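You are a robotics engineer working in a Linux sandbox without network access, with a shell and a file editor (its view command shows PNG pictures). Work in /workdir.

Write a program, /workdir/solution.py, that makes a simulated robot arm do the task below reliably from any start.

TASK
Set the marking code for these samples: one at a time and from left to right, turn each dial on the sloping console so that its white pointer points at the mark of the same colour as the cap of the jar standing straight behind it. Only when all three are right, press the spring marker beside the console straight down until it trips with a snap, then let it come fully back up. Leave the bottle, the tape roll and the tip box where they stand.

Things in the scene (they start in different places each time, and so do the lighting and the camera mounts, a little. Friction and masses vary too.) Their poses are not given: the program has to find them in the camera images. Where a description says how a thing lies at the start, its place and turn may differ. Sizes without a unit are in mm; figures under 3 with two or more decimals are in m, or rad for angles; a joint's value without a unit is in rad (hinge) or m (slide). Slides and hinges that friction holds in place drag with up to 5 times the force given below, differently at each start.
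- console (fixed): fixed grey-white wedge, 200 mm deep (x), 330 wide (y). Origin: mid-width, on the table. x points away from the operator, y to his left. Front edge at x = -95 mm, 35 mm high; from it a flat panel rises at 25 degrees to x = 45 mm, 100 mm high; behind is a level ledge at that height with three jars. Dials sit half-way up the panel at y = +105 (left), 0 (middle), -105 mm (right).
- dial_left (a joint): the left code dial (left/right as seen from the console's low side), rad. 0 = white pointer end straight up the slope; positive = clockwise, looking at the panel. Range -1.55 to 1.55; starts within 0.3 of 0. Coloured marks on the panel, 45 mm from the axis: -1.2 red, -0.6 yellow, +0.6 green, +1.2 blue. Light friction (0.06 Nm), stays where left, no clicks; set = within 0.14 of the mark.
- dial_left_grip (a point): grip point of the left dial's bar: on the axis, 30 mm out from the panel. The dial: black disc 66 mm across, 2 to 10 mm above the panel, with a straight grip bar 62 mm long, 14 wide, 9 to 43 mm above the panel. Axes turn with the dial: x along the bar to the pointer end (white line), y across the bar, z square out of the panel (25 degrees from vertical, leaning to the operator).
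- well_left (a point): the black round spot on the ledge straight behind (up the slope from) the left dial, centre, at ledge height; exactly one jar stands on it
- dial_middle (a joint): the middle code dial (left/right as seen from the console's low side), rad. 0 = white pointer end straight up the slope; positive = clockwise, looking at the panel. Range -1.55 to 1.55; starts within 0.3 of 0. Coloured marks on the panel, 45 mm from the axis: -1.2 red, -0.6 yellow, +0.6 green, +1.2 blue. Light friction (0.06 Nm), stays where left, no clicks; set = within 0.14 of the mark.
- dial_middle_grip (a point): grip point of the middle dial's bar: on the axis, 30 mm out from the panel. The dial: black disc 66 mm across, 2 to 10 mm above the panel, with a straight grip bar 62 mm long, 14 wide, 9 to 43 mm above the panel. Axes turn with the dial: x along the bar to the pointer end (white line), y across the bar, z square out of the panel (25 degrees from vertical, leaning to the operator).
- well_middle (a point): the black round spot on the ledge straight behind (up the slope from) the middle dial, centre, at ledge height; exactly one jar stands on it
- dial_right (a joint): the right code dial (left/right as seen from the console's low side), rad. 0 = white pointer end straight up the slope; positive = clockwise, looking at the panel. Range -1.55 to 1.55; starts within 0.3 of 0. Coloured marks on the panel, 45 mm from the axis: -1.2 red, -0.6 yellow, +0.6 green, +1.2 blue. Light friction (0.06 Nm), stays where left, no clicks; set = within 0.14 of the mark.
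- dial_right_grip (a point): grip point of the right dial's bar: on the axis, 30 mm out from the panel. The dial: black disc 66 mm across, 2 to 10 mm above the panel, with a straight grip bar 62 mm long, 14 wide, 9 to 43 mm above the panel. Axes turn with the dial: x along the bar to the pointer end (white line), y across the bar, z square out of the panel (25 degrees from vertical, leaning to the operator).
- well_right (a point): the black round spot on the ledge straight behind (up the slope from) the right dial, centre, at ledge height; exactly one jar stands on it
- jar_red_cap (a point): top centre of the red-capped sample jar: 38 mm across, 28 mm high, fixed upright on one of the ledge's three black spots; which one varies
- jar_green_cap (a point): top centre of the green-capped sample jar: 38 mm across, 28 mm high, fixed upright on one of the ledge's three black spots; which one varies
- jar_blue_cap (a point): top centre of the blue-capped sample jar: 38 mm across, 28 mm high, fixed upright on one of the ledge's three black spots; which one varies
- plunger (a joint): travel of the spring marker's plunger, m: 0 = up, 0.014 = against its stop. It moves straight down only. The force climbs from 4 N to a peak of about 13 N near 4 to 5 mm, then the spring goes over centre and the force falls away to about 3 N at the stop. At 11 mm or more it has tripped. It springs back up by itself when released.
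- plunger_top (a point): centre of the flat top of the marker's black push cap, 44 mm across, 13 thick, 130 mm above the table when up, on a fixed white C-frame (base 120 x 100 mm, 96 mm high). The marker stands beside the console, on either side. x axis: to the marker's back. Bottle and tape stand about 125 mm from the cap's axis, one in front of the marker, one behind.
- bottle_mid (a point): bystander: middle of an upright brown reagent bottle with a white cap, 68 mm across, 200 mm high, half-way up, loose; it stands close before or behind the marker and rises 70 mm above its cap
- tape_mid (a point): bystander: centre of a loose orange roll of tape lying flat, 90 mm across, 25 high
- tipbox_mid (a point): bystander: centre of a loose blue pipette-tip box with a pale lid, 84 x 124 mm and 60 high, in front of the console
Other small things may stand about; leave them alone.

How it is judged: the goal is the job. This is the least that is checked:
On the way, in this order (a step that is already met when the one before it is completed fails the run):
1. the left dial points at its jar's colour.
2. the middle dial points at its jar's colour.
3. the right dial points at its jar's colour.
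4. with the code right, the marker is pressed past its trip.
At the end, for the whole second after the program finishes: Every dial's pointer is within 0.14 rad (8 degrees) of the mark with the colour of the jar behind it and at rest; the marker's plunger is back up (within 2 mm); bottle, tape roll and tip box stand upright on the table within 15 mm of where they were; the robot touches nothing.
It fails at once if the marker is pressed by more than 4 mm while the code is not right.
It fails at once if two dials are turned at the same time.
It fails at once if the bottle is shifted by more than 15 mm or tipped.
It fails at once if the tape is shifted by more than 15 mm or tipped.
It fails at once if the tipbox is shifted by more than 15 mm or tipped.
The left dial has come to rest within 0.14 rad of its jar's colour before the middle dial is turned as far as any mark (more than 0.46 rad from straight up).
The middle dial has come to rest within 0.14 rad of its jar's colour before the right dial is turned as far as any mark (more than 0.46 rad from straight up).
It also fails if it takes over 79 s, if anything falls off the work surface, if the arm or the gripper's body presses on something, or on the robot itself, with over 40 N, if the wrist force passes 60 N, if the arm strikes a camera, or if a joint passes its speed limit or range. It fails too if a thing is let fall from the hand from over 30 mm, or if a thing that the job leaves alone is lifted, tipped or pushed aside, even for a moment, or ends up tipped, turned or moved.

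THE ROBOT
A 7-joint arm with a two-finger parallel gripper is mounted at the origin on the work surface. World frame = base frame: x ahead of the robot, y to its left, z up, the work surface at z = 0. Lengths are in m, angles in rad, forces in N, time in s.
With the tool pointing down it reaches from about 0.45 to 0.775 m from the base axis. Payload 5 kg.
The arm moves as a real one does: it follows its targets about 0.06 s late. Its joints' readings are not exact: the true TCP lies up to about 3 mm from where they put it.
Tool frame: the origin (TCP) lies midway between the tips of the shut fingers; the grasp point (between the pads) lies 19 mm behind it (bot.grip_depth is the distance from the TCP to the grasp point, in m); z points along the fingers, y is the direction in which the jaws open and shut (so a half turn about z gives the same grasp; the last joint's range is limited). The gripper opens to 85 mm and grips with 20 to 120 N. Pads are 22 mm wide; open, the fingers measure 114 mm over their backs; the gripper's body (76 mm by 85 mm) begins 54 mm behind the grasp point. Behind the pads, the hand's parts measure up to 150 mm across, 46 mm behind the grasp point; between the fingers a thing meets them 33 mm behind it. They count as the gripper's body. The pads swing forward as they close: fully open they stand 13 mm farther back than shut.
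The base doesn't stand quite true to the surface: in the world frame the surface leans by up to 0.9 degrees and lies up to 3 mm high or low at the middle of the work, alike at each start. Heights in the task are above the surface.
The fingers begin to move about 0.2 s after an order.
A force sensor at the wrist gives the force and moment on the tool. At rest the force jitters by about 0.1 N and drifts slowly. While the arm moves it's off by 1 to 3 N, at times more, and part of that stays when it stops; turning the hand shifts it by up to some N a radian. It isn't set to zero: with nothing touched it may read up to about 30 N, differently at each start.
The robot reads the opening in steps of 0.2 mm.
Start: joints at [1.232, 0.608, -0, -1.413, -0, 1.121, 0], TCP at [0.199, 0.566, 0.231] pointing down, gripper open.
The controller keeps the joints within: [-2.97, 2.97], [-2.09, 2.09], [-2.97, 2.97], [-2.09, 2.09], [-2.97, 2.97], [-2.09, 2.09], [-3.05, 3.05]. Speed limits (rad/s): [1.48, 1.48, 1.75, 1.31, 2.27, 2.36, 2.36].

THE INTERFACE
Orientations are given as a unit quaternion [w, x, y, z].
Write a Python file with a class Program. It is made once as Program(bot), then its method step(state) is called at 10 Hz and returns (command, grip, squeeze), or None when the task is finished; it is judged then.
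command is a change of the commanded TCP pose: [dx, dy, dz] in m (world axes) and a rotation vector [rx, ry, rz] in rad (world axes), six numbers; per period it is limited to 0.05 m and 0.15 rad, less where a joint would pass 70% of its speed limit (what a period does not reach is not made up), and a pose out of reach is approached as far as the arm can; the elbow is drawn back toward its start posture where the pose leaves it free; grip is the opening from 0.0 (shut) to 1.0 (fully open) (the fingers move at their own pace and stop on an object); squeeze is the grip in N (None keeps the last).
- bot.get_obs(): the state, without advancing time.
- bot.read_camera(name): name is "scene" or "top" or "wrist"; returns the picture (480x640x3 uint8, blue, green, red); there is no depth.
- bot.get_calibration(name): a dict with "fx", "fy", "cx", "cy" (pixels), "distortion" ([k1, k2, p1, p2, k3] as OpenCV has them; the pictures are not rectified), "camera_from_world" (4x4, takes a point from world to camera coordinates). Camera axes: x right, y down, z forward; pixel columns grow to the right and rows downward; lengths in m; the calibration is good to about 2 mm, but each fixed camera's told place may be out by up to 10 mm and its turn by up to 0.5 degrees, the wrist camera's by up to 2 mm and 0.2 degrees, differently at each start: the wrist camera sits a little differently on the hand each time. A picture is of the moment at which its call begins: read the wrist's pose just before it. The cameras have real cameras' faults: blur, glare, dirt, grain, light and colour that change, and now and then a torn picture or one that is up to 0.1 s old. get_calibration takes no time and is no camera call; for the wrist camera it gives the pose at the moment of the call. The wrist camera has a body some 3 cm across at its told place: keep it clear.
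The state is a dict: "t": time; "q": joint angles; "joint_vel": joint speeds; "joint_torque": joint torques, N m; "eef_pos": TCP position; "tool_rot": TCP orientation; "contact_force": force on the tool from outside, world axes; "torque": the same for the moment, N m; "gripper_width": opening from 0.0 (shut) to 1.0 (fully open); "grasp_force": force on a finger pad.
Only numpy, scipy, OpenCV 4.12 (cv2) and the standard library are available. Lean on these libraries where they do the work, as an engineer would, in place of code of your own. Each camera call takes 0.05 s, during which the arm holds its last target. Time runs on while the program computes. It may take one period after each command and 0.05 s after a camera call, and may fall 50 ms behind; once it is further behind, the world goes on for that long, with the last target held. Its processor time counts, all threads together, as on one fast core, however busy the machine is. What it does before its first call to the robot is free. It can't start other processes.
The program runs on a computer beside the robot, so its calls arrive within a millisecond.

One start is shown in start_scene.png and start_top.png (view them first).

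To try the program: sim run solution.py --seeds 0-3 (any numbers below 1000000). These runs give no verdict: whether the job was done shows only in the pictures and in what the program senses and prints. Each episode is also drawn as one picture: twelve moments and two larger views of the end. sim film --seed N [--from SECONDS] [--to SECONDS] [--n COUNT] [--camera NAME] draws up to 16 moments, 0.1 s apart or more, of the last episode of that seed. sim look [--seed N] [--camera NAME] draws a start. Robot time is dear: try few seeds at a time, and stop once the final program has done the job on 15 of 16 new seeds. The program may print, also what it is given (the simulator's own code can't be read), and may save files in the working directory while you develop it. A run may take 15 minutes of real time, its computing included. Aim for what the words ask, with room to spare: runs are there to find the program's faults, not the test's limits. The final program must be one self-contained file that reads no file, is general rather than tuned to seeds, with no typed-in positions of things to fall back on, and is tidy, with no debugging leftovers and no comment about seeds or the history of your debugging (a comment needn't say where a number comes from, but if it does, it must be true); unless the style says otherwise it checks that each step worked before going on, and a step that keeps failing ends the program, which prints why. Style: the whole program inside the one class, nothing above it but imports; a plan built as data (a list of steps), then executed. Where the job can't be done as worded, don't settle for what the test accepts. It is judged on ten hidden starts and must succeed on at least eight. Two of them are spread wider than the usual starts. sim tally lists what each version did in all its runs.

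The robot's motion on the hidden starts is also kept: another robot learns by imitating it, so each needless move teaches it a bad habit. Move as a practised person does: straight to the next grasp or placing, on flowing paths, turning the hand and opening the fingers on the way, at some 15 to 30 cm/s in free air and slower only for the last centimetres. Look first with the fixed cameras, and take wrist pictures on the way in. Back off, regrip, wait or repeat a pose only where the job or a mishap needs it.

View /workdir/start_scene.png

View /workdir/start_top.png

```bash
cd /workdir; ls -la; sim --help; sim run --help; sim look --help; sim film --help; python3 -V; nproc
```

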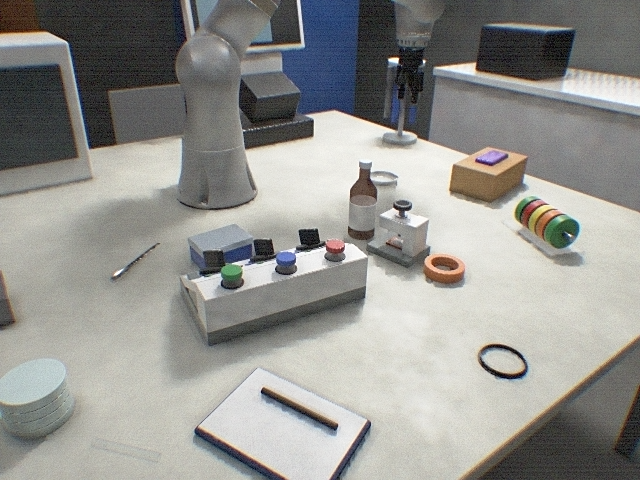

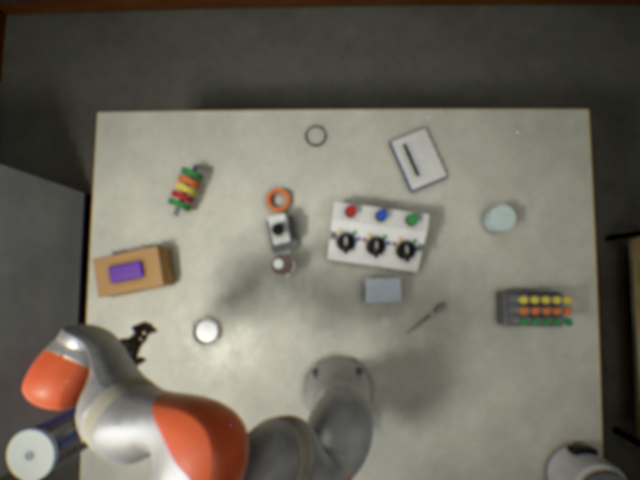

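```text
total 932
drwxr-xr-x  3 agent agent   4096 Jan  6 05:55 .
drwxr-xr-x 23 root  root    4096 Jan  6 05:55 ..
drwxr-xr-x  2 agent agent   4096 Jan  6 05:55 pics
-rw-r--r--  1 agent agent 574748 Jan  1  1970 start_scene.png
-rw-r--r--  1 agent agent 361840 Jan  1  1970 start_top.png
usage: sim [-h] {run,look,film,tally} ...

positional arguments:
  {run,look,film,tally}

options:
  -h, --help            show this help message and exit
usage: sim run [-h] [--seeds SEEDS] [--film] program

positional arguments:
  program

options:
  -h, --help     show this help message and exit
  --seeds SEEDS
  --film
usage: sim look [-h] [--seed SEED] [--camera CAMERA]

options:
  -h, --help       show this help message and exit
  --seed SEED
  --camera CAMERA
usage: sim film [-h] [--seed SEED] [--from START] [--to STOP] [--n N]
                [--camera CAMERA]

options:
  -h, --help       show this help message and exit
  --seed SEED
  --from START
  --to STOP
  --n N
  --camera CAMERA
Python 3.13.15
4
```

```bash
cd /workdir; for s in 0 1; do for c in top scene wrist; do sim look --seed $s --camera $c; done; done; ls pics; sim tally
```

```text
picture: /workdir/pics/look_1.png
picture: /workdir/pics/look_2.png
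picture: /workdir/pics/look_3.png
picture: /workdir/pics/look_4.png
picture: /workdir/pics/look_5.png
picture: /workdir/pics/look_6.png
look_1.png
look_2.png
look_3.png
look_4.png
look_5.png
look_6.png
no runs yet
```

```bash
cd /workdir; mkdir -p data; cat > grab.py <<'E'
import numpy as np, cv2, pickle, os, glob
class Program:
    def __init__(s, bot): s.bot=bot
    def step(s, st):
        b=s.bot; d={'state':st}
        for c in ['top','scene','wrist']:
            d[c]=([b.read_camera(c) for _ in range(3)], b.get_calibration(c))
        n=len(glob.glob('data/start_*.pkl'))
        import time
        pickle.dump(d,open('data/start_%d_%d.pkl'%(time.time()*1000,os.getpid()),'wb'))
        print(st, b.grip_depth, [a for a in dir(b) if a[0]!='_'])
        for c in ['top','scene','wrist']: print(c,d[c][1])
        return None
E
sim run grab.py --seeds 0; ls data
```

```text
seed 0: ran (1.75 s)
  peaks (forces smoothed over 0.04 s; joint_speed as a share of its limit): {'wrist_N': 0.03, 'joint_speed': 0.0}
  printed:
    {'t': 0.0, 'q': array([ 1.23199084e+00,  6.07795160e-01,  1.75488683e-05, -1.41319613e+00,
           -6.38059263e-08,  1.12057583e+00,  1.72712322e-05]), 'joint_vel': array([-0.00144413, -0.00078909, -0.00103852, -0.00037301,  0.00046243,
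            0.00216081,  0.0001113 ]), 'joint_torque': array([ 6.02181786e-01, -5.80164820e+01, -1.73404839e-01,  2.39869111e+01,
           -6.26440561e-01, -1.36554579e-03,  5.67992231e-02]), 'eef_pos': array([0.19940618, 0.56589214, 0.23132539]), 'tool_rot': array([-1.14411507e-05,  8.16199546e-01,  5.77770111e-01,  7.53941258e-06]), 'contact_force': array([  4.71735047,   8.85653074, -14.8212786 ]), 'torque': array([ 0.21620675, -0.27867606, -0.10024908]), 'grasp_force': 0.0, 'gripper_width': 1.0000585480093676} 0.0187 ['PlanningError', 'get_calibration', 'get_obs', 'grip_depth', 'read_camera']
    top {'fx': 337.14285714285717, 'fy': 337.14285714285717, 'cx': 324.3571428571429, 'cy': 258.07142857142856, 'distortion': array([-0.015,  0.   ,  0.   ,  0.   ,  0.   ]), 'camera_from_world': array([[-0.01023977, -0.99991625,  0.00791508,  0.02123436],
           [-0.99546237,  0.00944465, -0.0946862 ,  0.49982086],
           [ 0.09460352, -0.00884873, -0.9954757 ,  1.19692173],
           [ 0.        ,  0.        ,  0.        ,  1.        ]])}
    scene {'fx': 490.5, 'fy': 490.5, 'cx': 316.42, 'cy': 217.2, 'distortion': array([-0.,  0.,  0.,  0.,  0.]), 'camera_from_world': array([[ 0.61283889,  0.79018988,  0.00533431, -0.31881489],
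           [ 0.35994437, -0.27313585, -0.89209689, -0.07244945],
           [-0.70346894,  0.54863172, -0.45181266,  1.48104246],
           [ 0.        ,  0.        ,  0.        ,  1.        ]])}
    wrist {'fx': 422.9333333333333, 'fy': 422.9333333333333, 'cx': 319.09999999999997, 'cy': 233.36666666666667, 'distortion': array([0.0232, 0.    , 0.    , 0.    , 0.    ]), 'camera_from_world': array([[ 9.43086586e-01, -3.32546421e-01, -7.54100656e-04,
             1.19672227e-02],
           [-3.18444934e-01, -9.03744129e-01,  2.86075817e-01,
             5.38035899e-01],
           [-9.58150030e-02, -2.69554126e-01, -9.58206689e-01,
             5.51590338e-01],
           [ 0.00000000e+00,  0.00000000e+00,  0.00000000e+00,
             1.00000000e+00]])}
1 run
start_1799215005766_1223.pkl
```

```bash
cd /workdir; sed -i '/print/d' grab.py; sim run grab.py --seeds 1-19 | grep -v peaks; ls data; cat > mont.py <<'E'
import pickle,glob,cv2,numpy as np
fs=sorted(glob.glob('data/start_*.pkl'))
D=[pickle.load(open(f,'rb')) for f in fs]
def m(ims,c):
    while len(ims)%c: ims.append(ims[0]*0)
    return np.vstack([np.hstack(ims[i:i+c]) for i in range(0,len(ims),c)])
cv2.imwrite('m_top.png',m([cv2.resize(d['top'][0][0][130:340,170:490],None,fx=1.5,fy=1.5) for d in D],4))
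cv2.imwrite('m_scene.png',m([d['scene'][0][0][100:400,80:560] for d in D],4))
cv2.imwrite('m_w.png',m([d['wrist'][0][0] for d in D[:4]],2))
E
python3 mont.py
```

```text
seed 1: ran (1.75 s)
seed 2: ran (1.75 s)
seed 3: ran (1.75 s)
seed 4: ran (1.75 s)
seed 5: ran (1.75 s)
seed 6: ran (1.75 s)
seed 7: ran (1.75 s)
seed 8: ran (1.75 s)
seed 9: ran (1.75 s)
seed 10: ran (1.75 s)
seed 11: ran (1.75 s)
seed 12: ran (1.75 s)
seed 13: ran (1.75 s)
seed 14: ran (1.75 s)
seed 15: ran (1.75 s)
seed 16: ran (1.75 s)
seed 17: ran (1.75 s)
seed 18: ran (1.75 s)
seed 19: ran (1.75 s)
19 run
start_1799215005766_1223.pkl
start_1799215048957_1683.pkl
start_1799215050912_1692.pkl
start_1799215054030_1687.pkl
start_1799215055075_1685.pkl
start_1799215085622_3571.pkl
start_1799215086823_3568.pkl
start_1799215090596_3574.pkl
start_1799215090623_3577.pkl
start_1799215118864_5408.pkl
start_1799215119216_5411.pkl
start_1799215124115_5414.pkl
start_1799215124881_5417.pkl
start_1799215150087_7224.pkl
start_1799215150581_7214.pkl
start_1799215155384_7255.pkl
start_1799215156417_7258.pkl
start_1799215178231_9004.pkl
start_1799215180325_8970.pkl
start_1799215182411_9053.pkl
```

View /workdir/m_top.png

View /workdir/m_scene.png

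View /workdir/m_w.png

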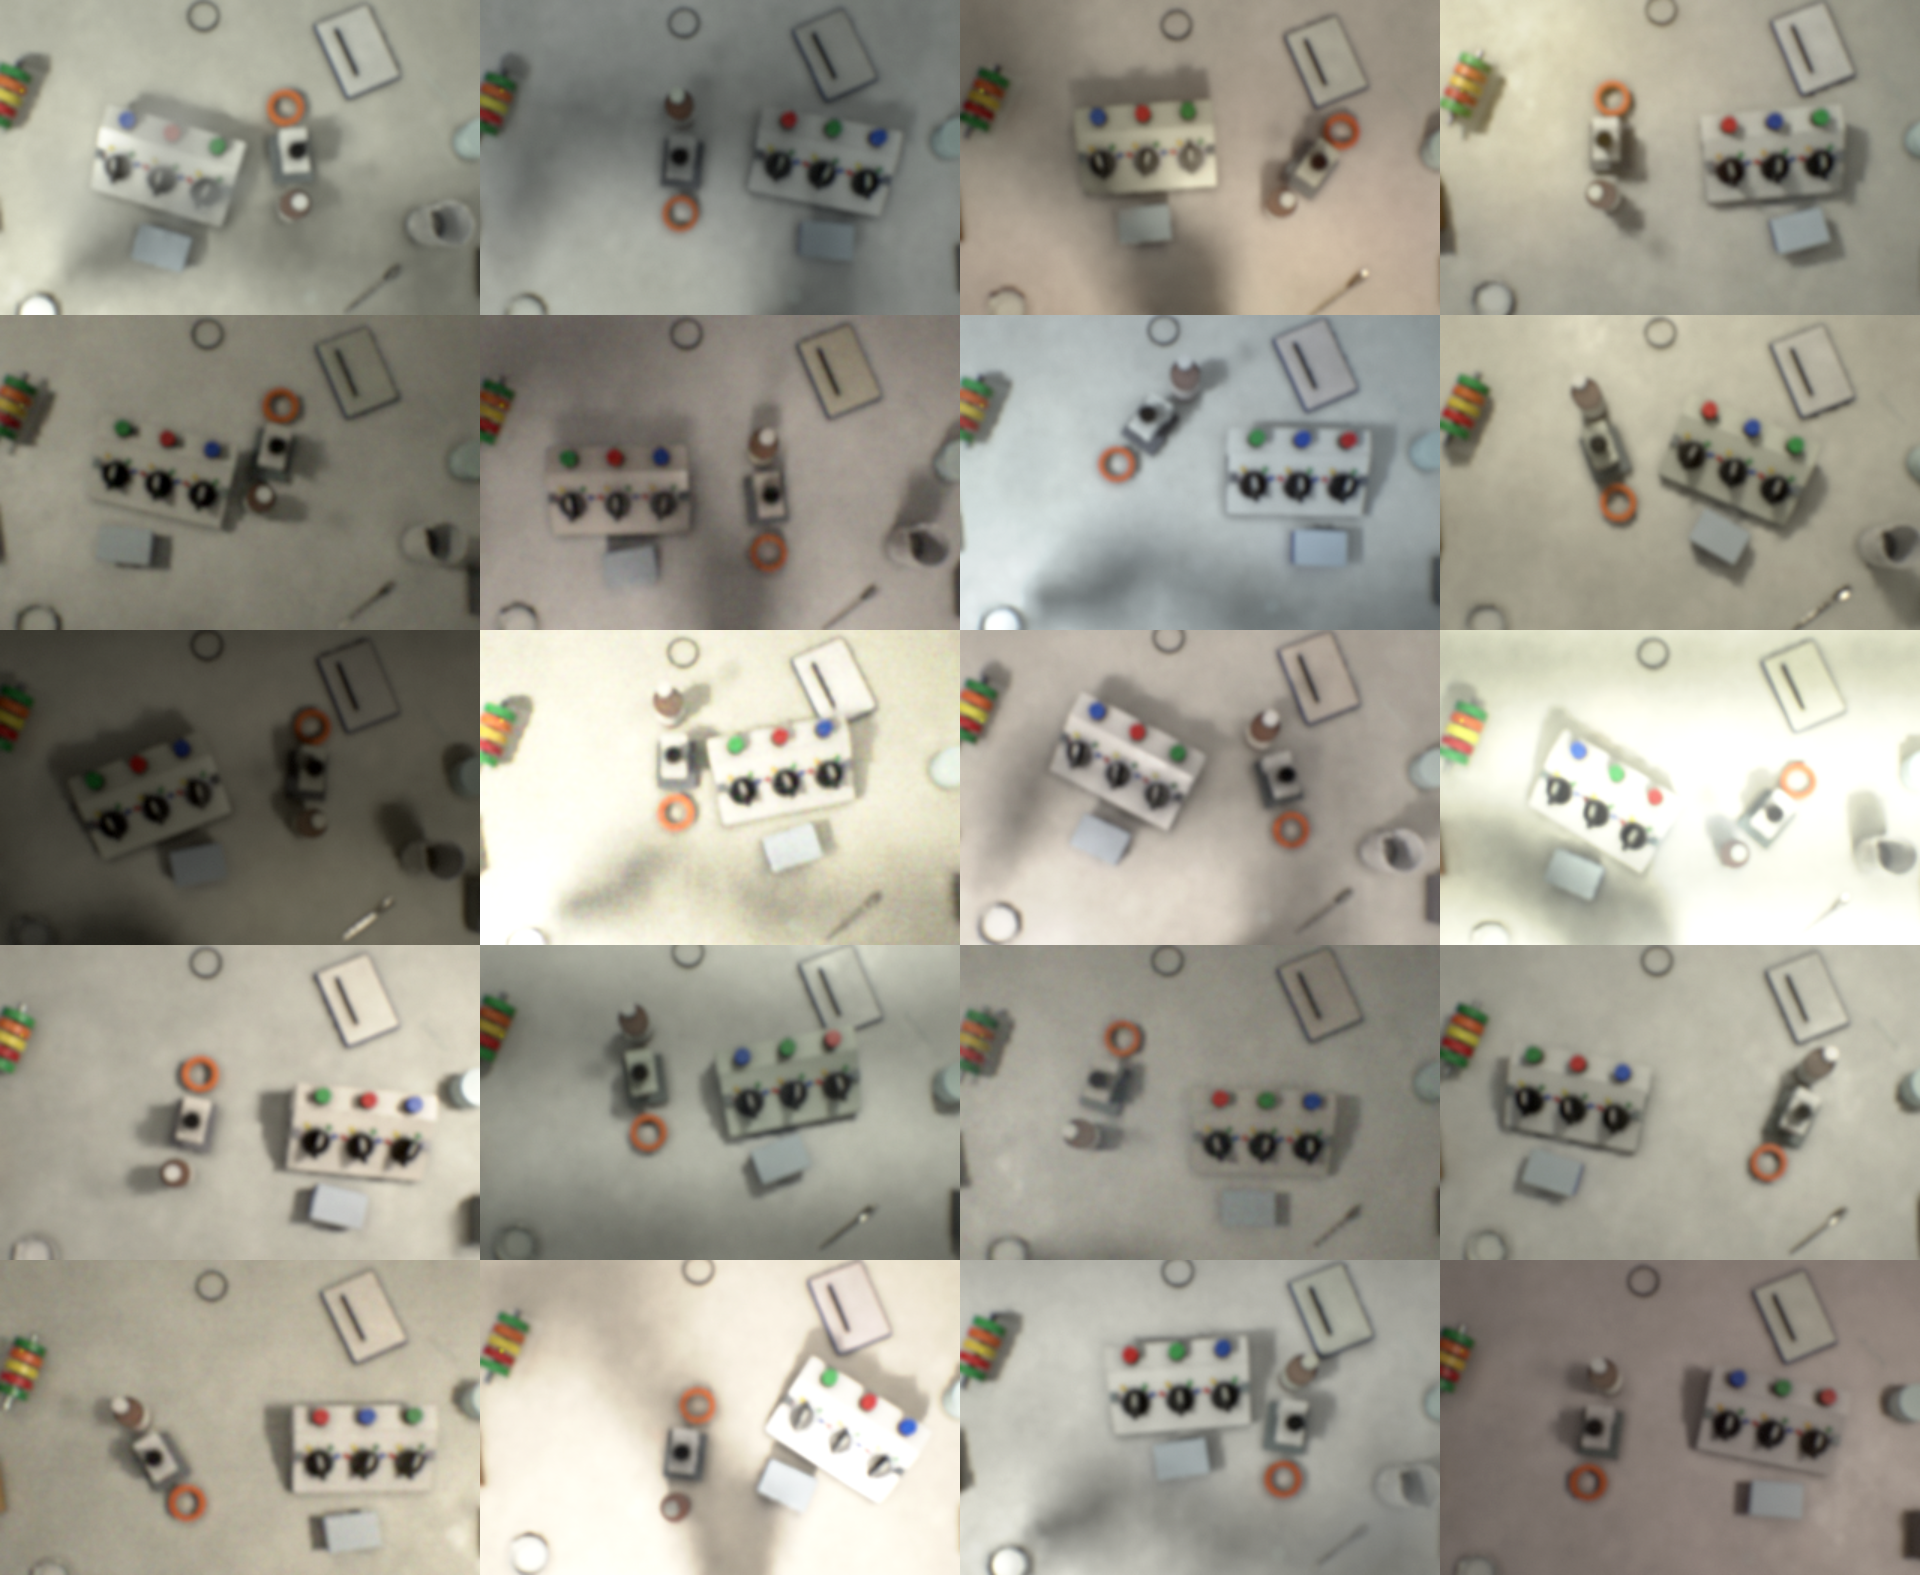

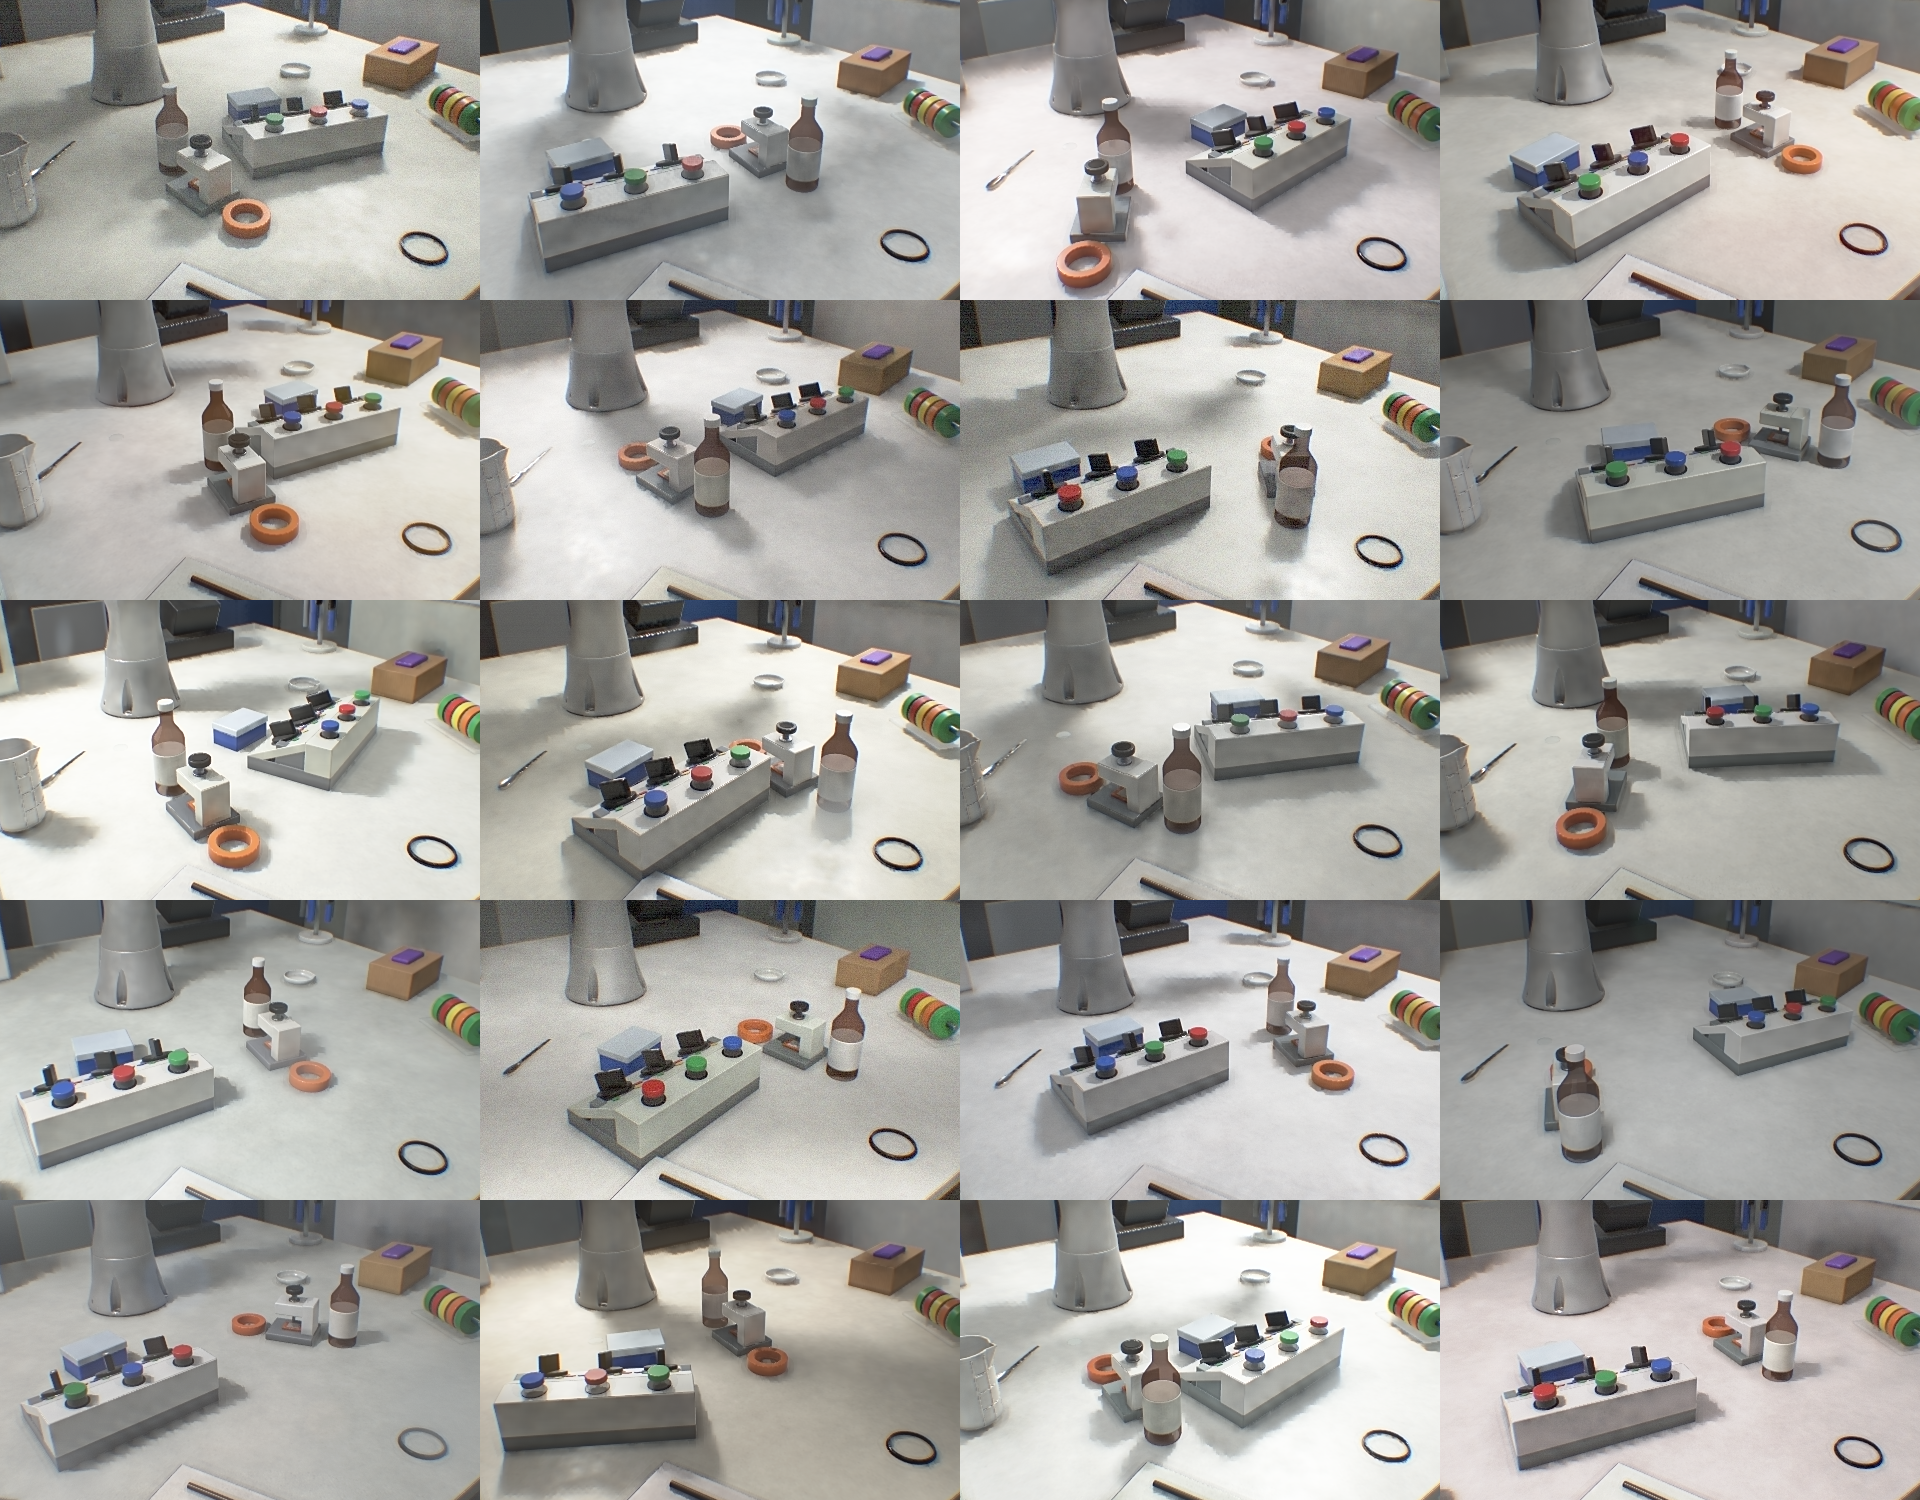

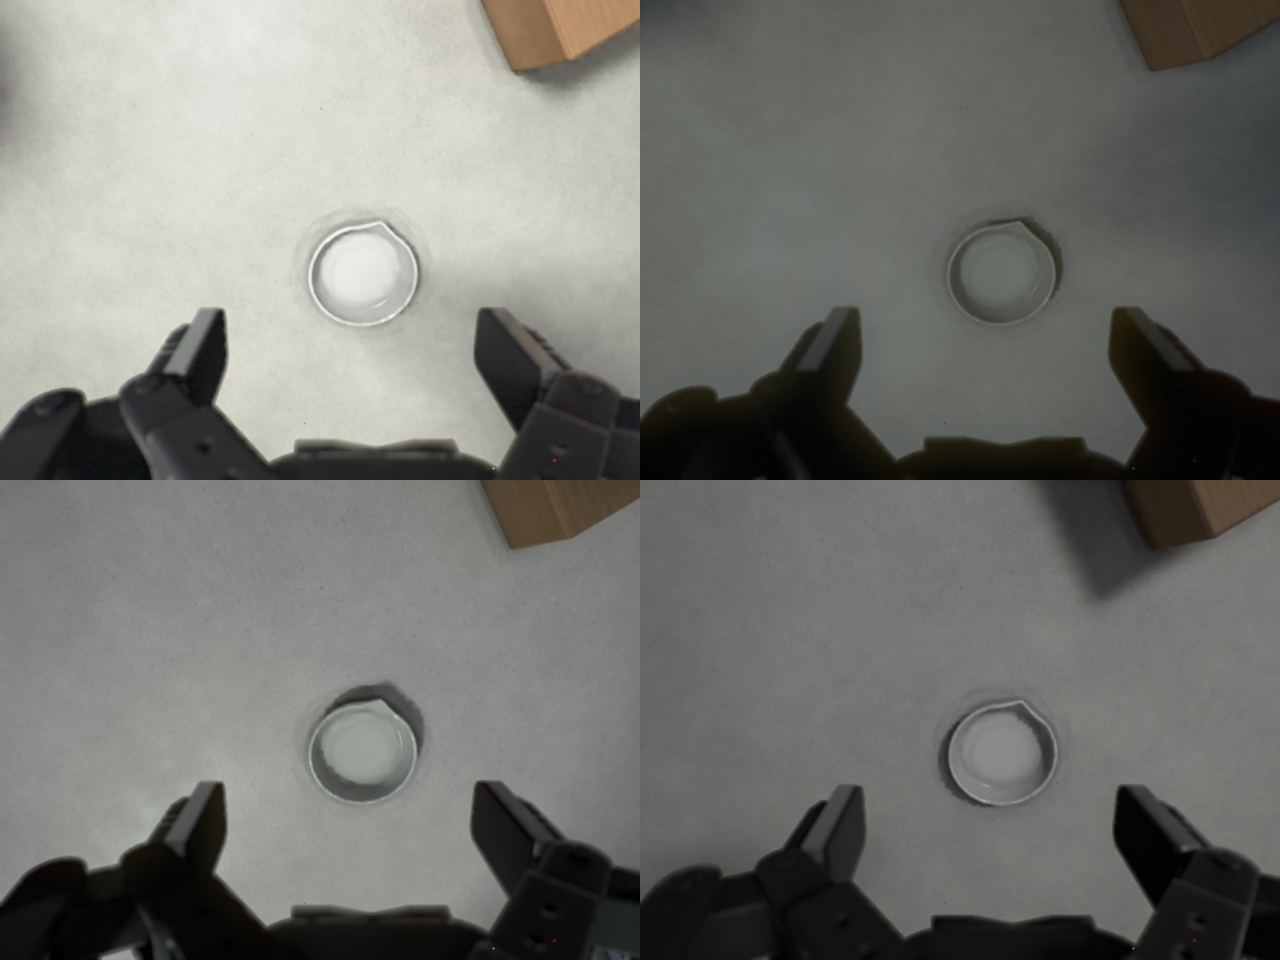

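```bash
cd /workdir; cat > coarse.py <<'E'
import pickle,glob,cv2,numpy as np,itertools,time
from scipy.spatial.transform import Rotation as R
from scipy import ndimage as ni
np.set_printoptions(precision=3,suppress=True,linewidth=150)
D=[pickle.load(open(f,'rb')) for f in sorted(glob.glob('data/start_*.pkl'))]
def proj(cal,P):
    T=cal['camera_from_world'];p=P@T[:3,:3].T+T[:3,3];xy=p[...,:2]/p[...,2:]
    r2=(xy**2).sum(-1,keepdims=True);xy=xy*(1+cal['distortion'][0]*r2)
    return (xy*[cal['fx'],cal['fy']]+[cal['cx'],cal['cy']]).astype(np.float32)
if __name__=='__main__':
  for d in D[:3]:
    st=d['state'];Rt=R.from_quat(st['tool_rot'],scalar_first=True).as_matrix()
    T=np.linalg.inv(d['wrist'][1]['camera_from_world'])
    print(Rt.T@(T[:3,3]-st['eef_pos']),Rt.T@T[:3,:3], np.linalg.inv(d['top'][1]['camera_from_world'])[:3,3])
  X,Y=np.meshgrid(np.arange(.3,.95,.003),np.arange(-.55,.55,.003),indexing='ij')
  out=[]
  for d in D:
    im=np.median(d['top'][0],0).astype(np.float32)
    uv=proj(d['top'][1],np.dstack([X,Y,X*0+.128]));o=cv2.remap(im,uv,None,cv2.INTER_LINEAR)
    L=np.log(o+12);L=cv2.GaussianBlur(L,(0,0),2)-cv2.GaussianBlur(L,(0,0),9)
    M=[L[...,c]-np.delete(L,c,2).max(2) for c in range(3)]
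    C=[]
    for m in M:
        pk=np.argwhere((m==ni.maximum_filter(m,11))&(m>.02));pk=sorted(pk,key=lambda p:-m[tuple(p)])[:8]
        C.append([(np.array([X[tuple(p)],Y[tuple(p)]]),m[tuple(p)]) for p in pk])
    best=[]
    for t in itertools.product(*C):
        o_=sorted(range(3),key=lambda i:-t[i][0][1]);P=np.array([t[i][0] for i in o_])
        u=P[0]-P[2];u/=np.linalg.norm(u)+1e-9;c=P.mean(0);e=np.abs(P-c-np.outer([.105,0,-.105],u)).max()
        if e<.012: best.append((min(a[1] for a in t),e,c,np.arctan2(-u[0],u[1]),''.join('BGR'[i] for i in o_)))
    best.sort(key=lambda b:-b[0]);b=best[0];c,yaw=b[2],b[3]
    ex=np.array([np.cos(yaw),np.sin(yaw)]);ey=np.array([-ex[1],ex[0]])
    w=[np.linalg.norm(c-ex*(.075+.038+.119)+ey*y) for y in (.105,0,-.105)]
    print(len(best),'%.2f %.4f'%b[:2],c,'%.2f'%yaw,b[4],np.array(w))
E
python3 coarse.py
```

```text
[ 0.073 -0.012 -0.143] [[-0.    -0.958 -0.286]
 [ 1.     0.    -0.001]
 [ 0.001 -0.286  0.958]] [0.385 0.027 1.239]
[ 0.073 -0.012 -0.143] [[-0.    -0.958 -0.286]
 [ 1.     0.    -0.001]
 [ 0.001 -0.286  0.958]] [0.362 0.039 1.256]
[ 0.073 -0.012 -0.143] [[-0.    -0.958 -0.286]
 [ 1.    -0.    -0.001]
 [ 0.001 -0.286  0.958]] [0.364 0.026 1.258]
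1 0.11 0.0035 [0.626 0.15 ] -0.30 BRG [0.539 0.459 0.391]
1 0.38 0.0025 [ 0.623 -0.243] -0.22 RGB [0.429 0.441 0.476]
1 0.37 0.0027 [0.667 0.152] 0.07 BRG [0.49  0.456 0.444]
1 0.39 0.0015 [ 0.638 -0.191] 0.10 RBG [0.412 0.46  0.526]
1 0.40 0.0010 [0.649 0.17 ] -0.22 GRB [0.55  0.476 0.417]
1 0.39 0.0020 [0.6   0.235] 0.03 GRB [0.494 0.433 0.391]
1 0.35 0.0000 [ 0.627 -0.232] -0.03 GBR [0.416 0.455 0.513]
1 0.36 0.0010 [ 0.667 -0.135] -0.37 RBG [0.49  0.453 0.439]
1 0.46 0.0013 [0.612 0.224] 0.39 GRB [0.427 0.42  0.438]
1 0.35 0.0010 [ 0.693 -0.137] 0.17 GRB [0.452 0.497 0.558]
2 0.35 0.0010 [0.668 0.144] -0.46 BRG [0.61  0.522 0.441]
1 0.29 0.0010 [0.592 0.165] -0.56 BGR [0.588 0.489 0.394]
1 0.31 0.0054 [ 0.572 -0.28 ] -0.10 GRB [0.383 0.427 0.489]
1 0.26 0.0010 [ 0.671 -0.139] 0.22 BGR [0.431 0.483 0.551]
1 0.32 0.0021 [ 0.572 -0.137] -0.04 RGB [0.345 0.363 0.408]
2 0.36 0.0010 [0.64  0.262] -0.19 GRB [0.594 0.513 0.441]
1 0.24 0.0020 [ 0.567 -0.275] -0.00 RBG [0.376 0.433 0.507]
1 0.33 0.0022 [ 0.588 -0.307] -0.56 GRB [0.456 0.432 0.433]
1 0.39 0.0015 [0.695 0.088] 0.10 RGB [0.484 0.469 0.476]
1 0.30 0.0008 [ 0.648 -0.226] -0.20 BGR [0.448 0.457 0.489]
```

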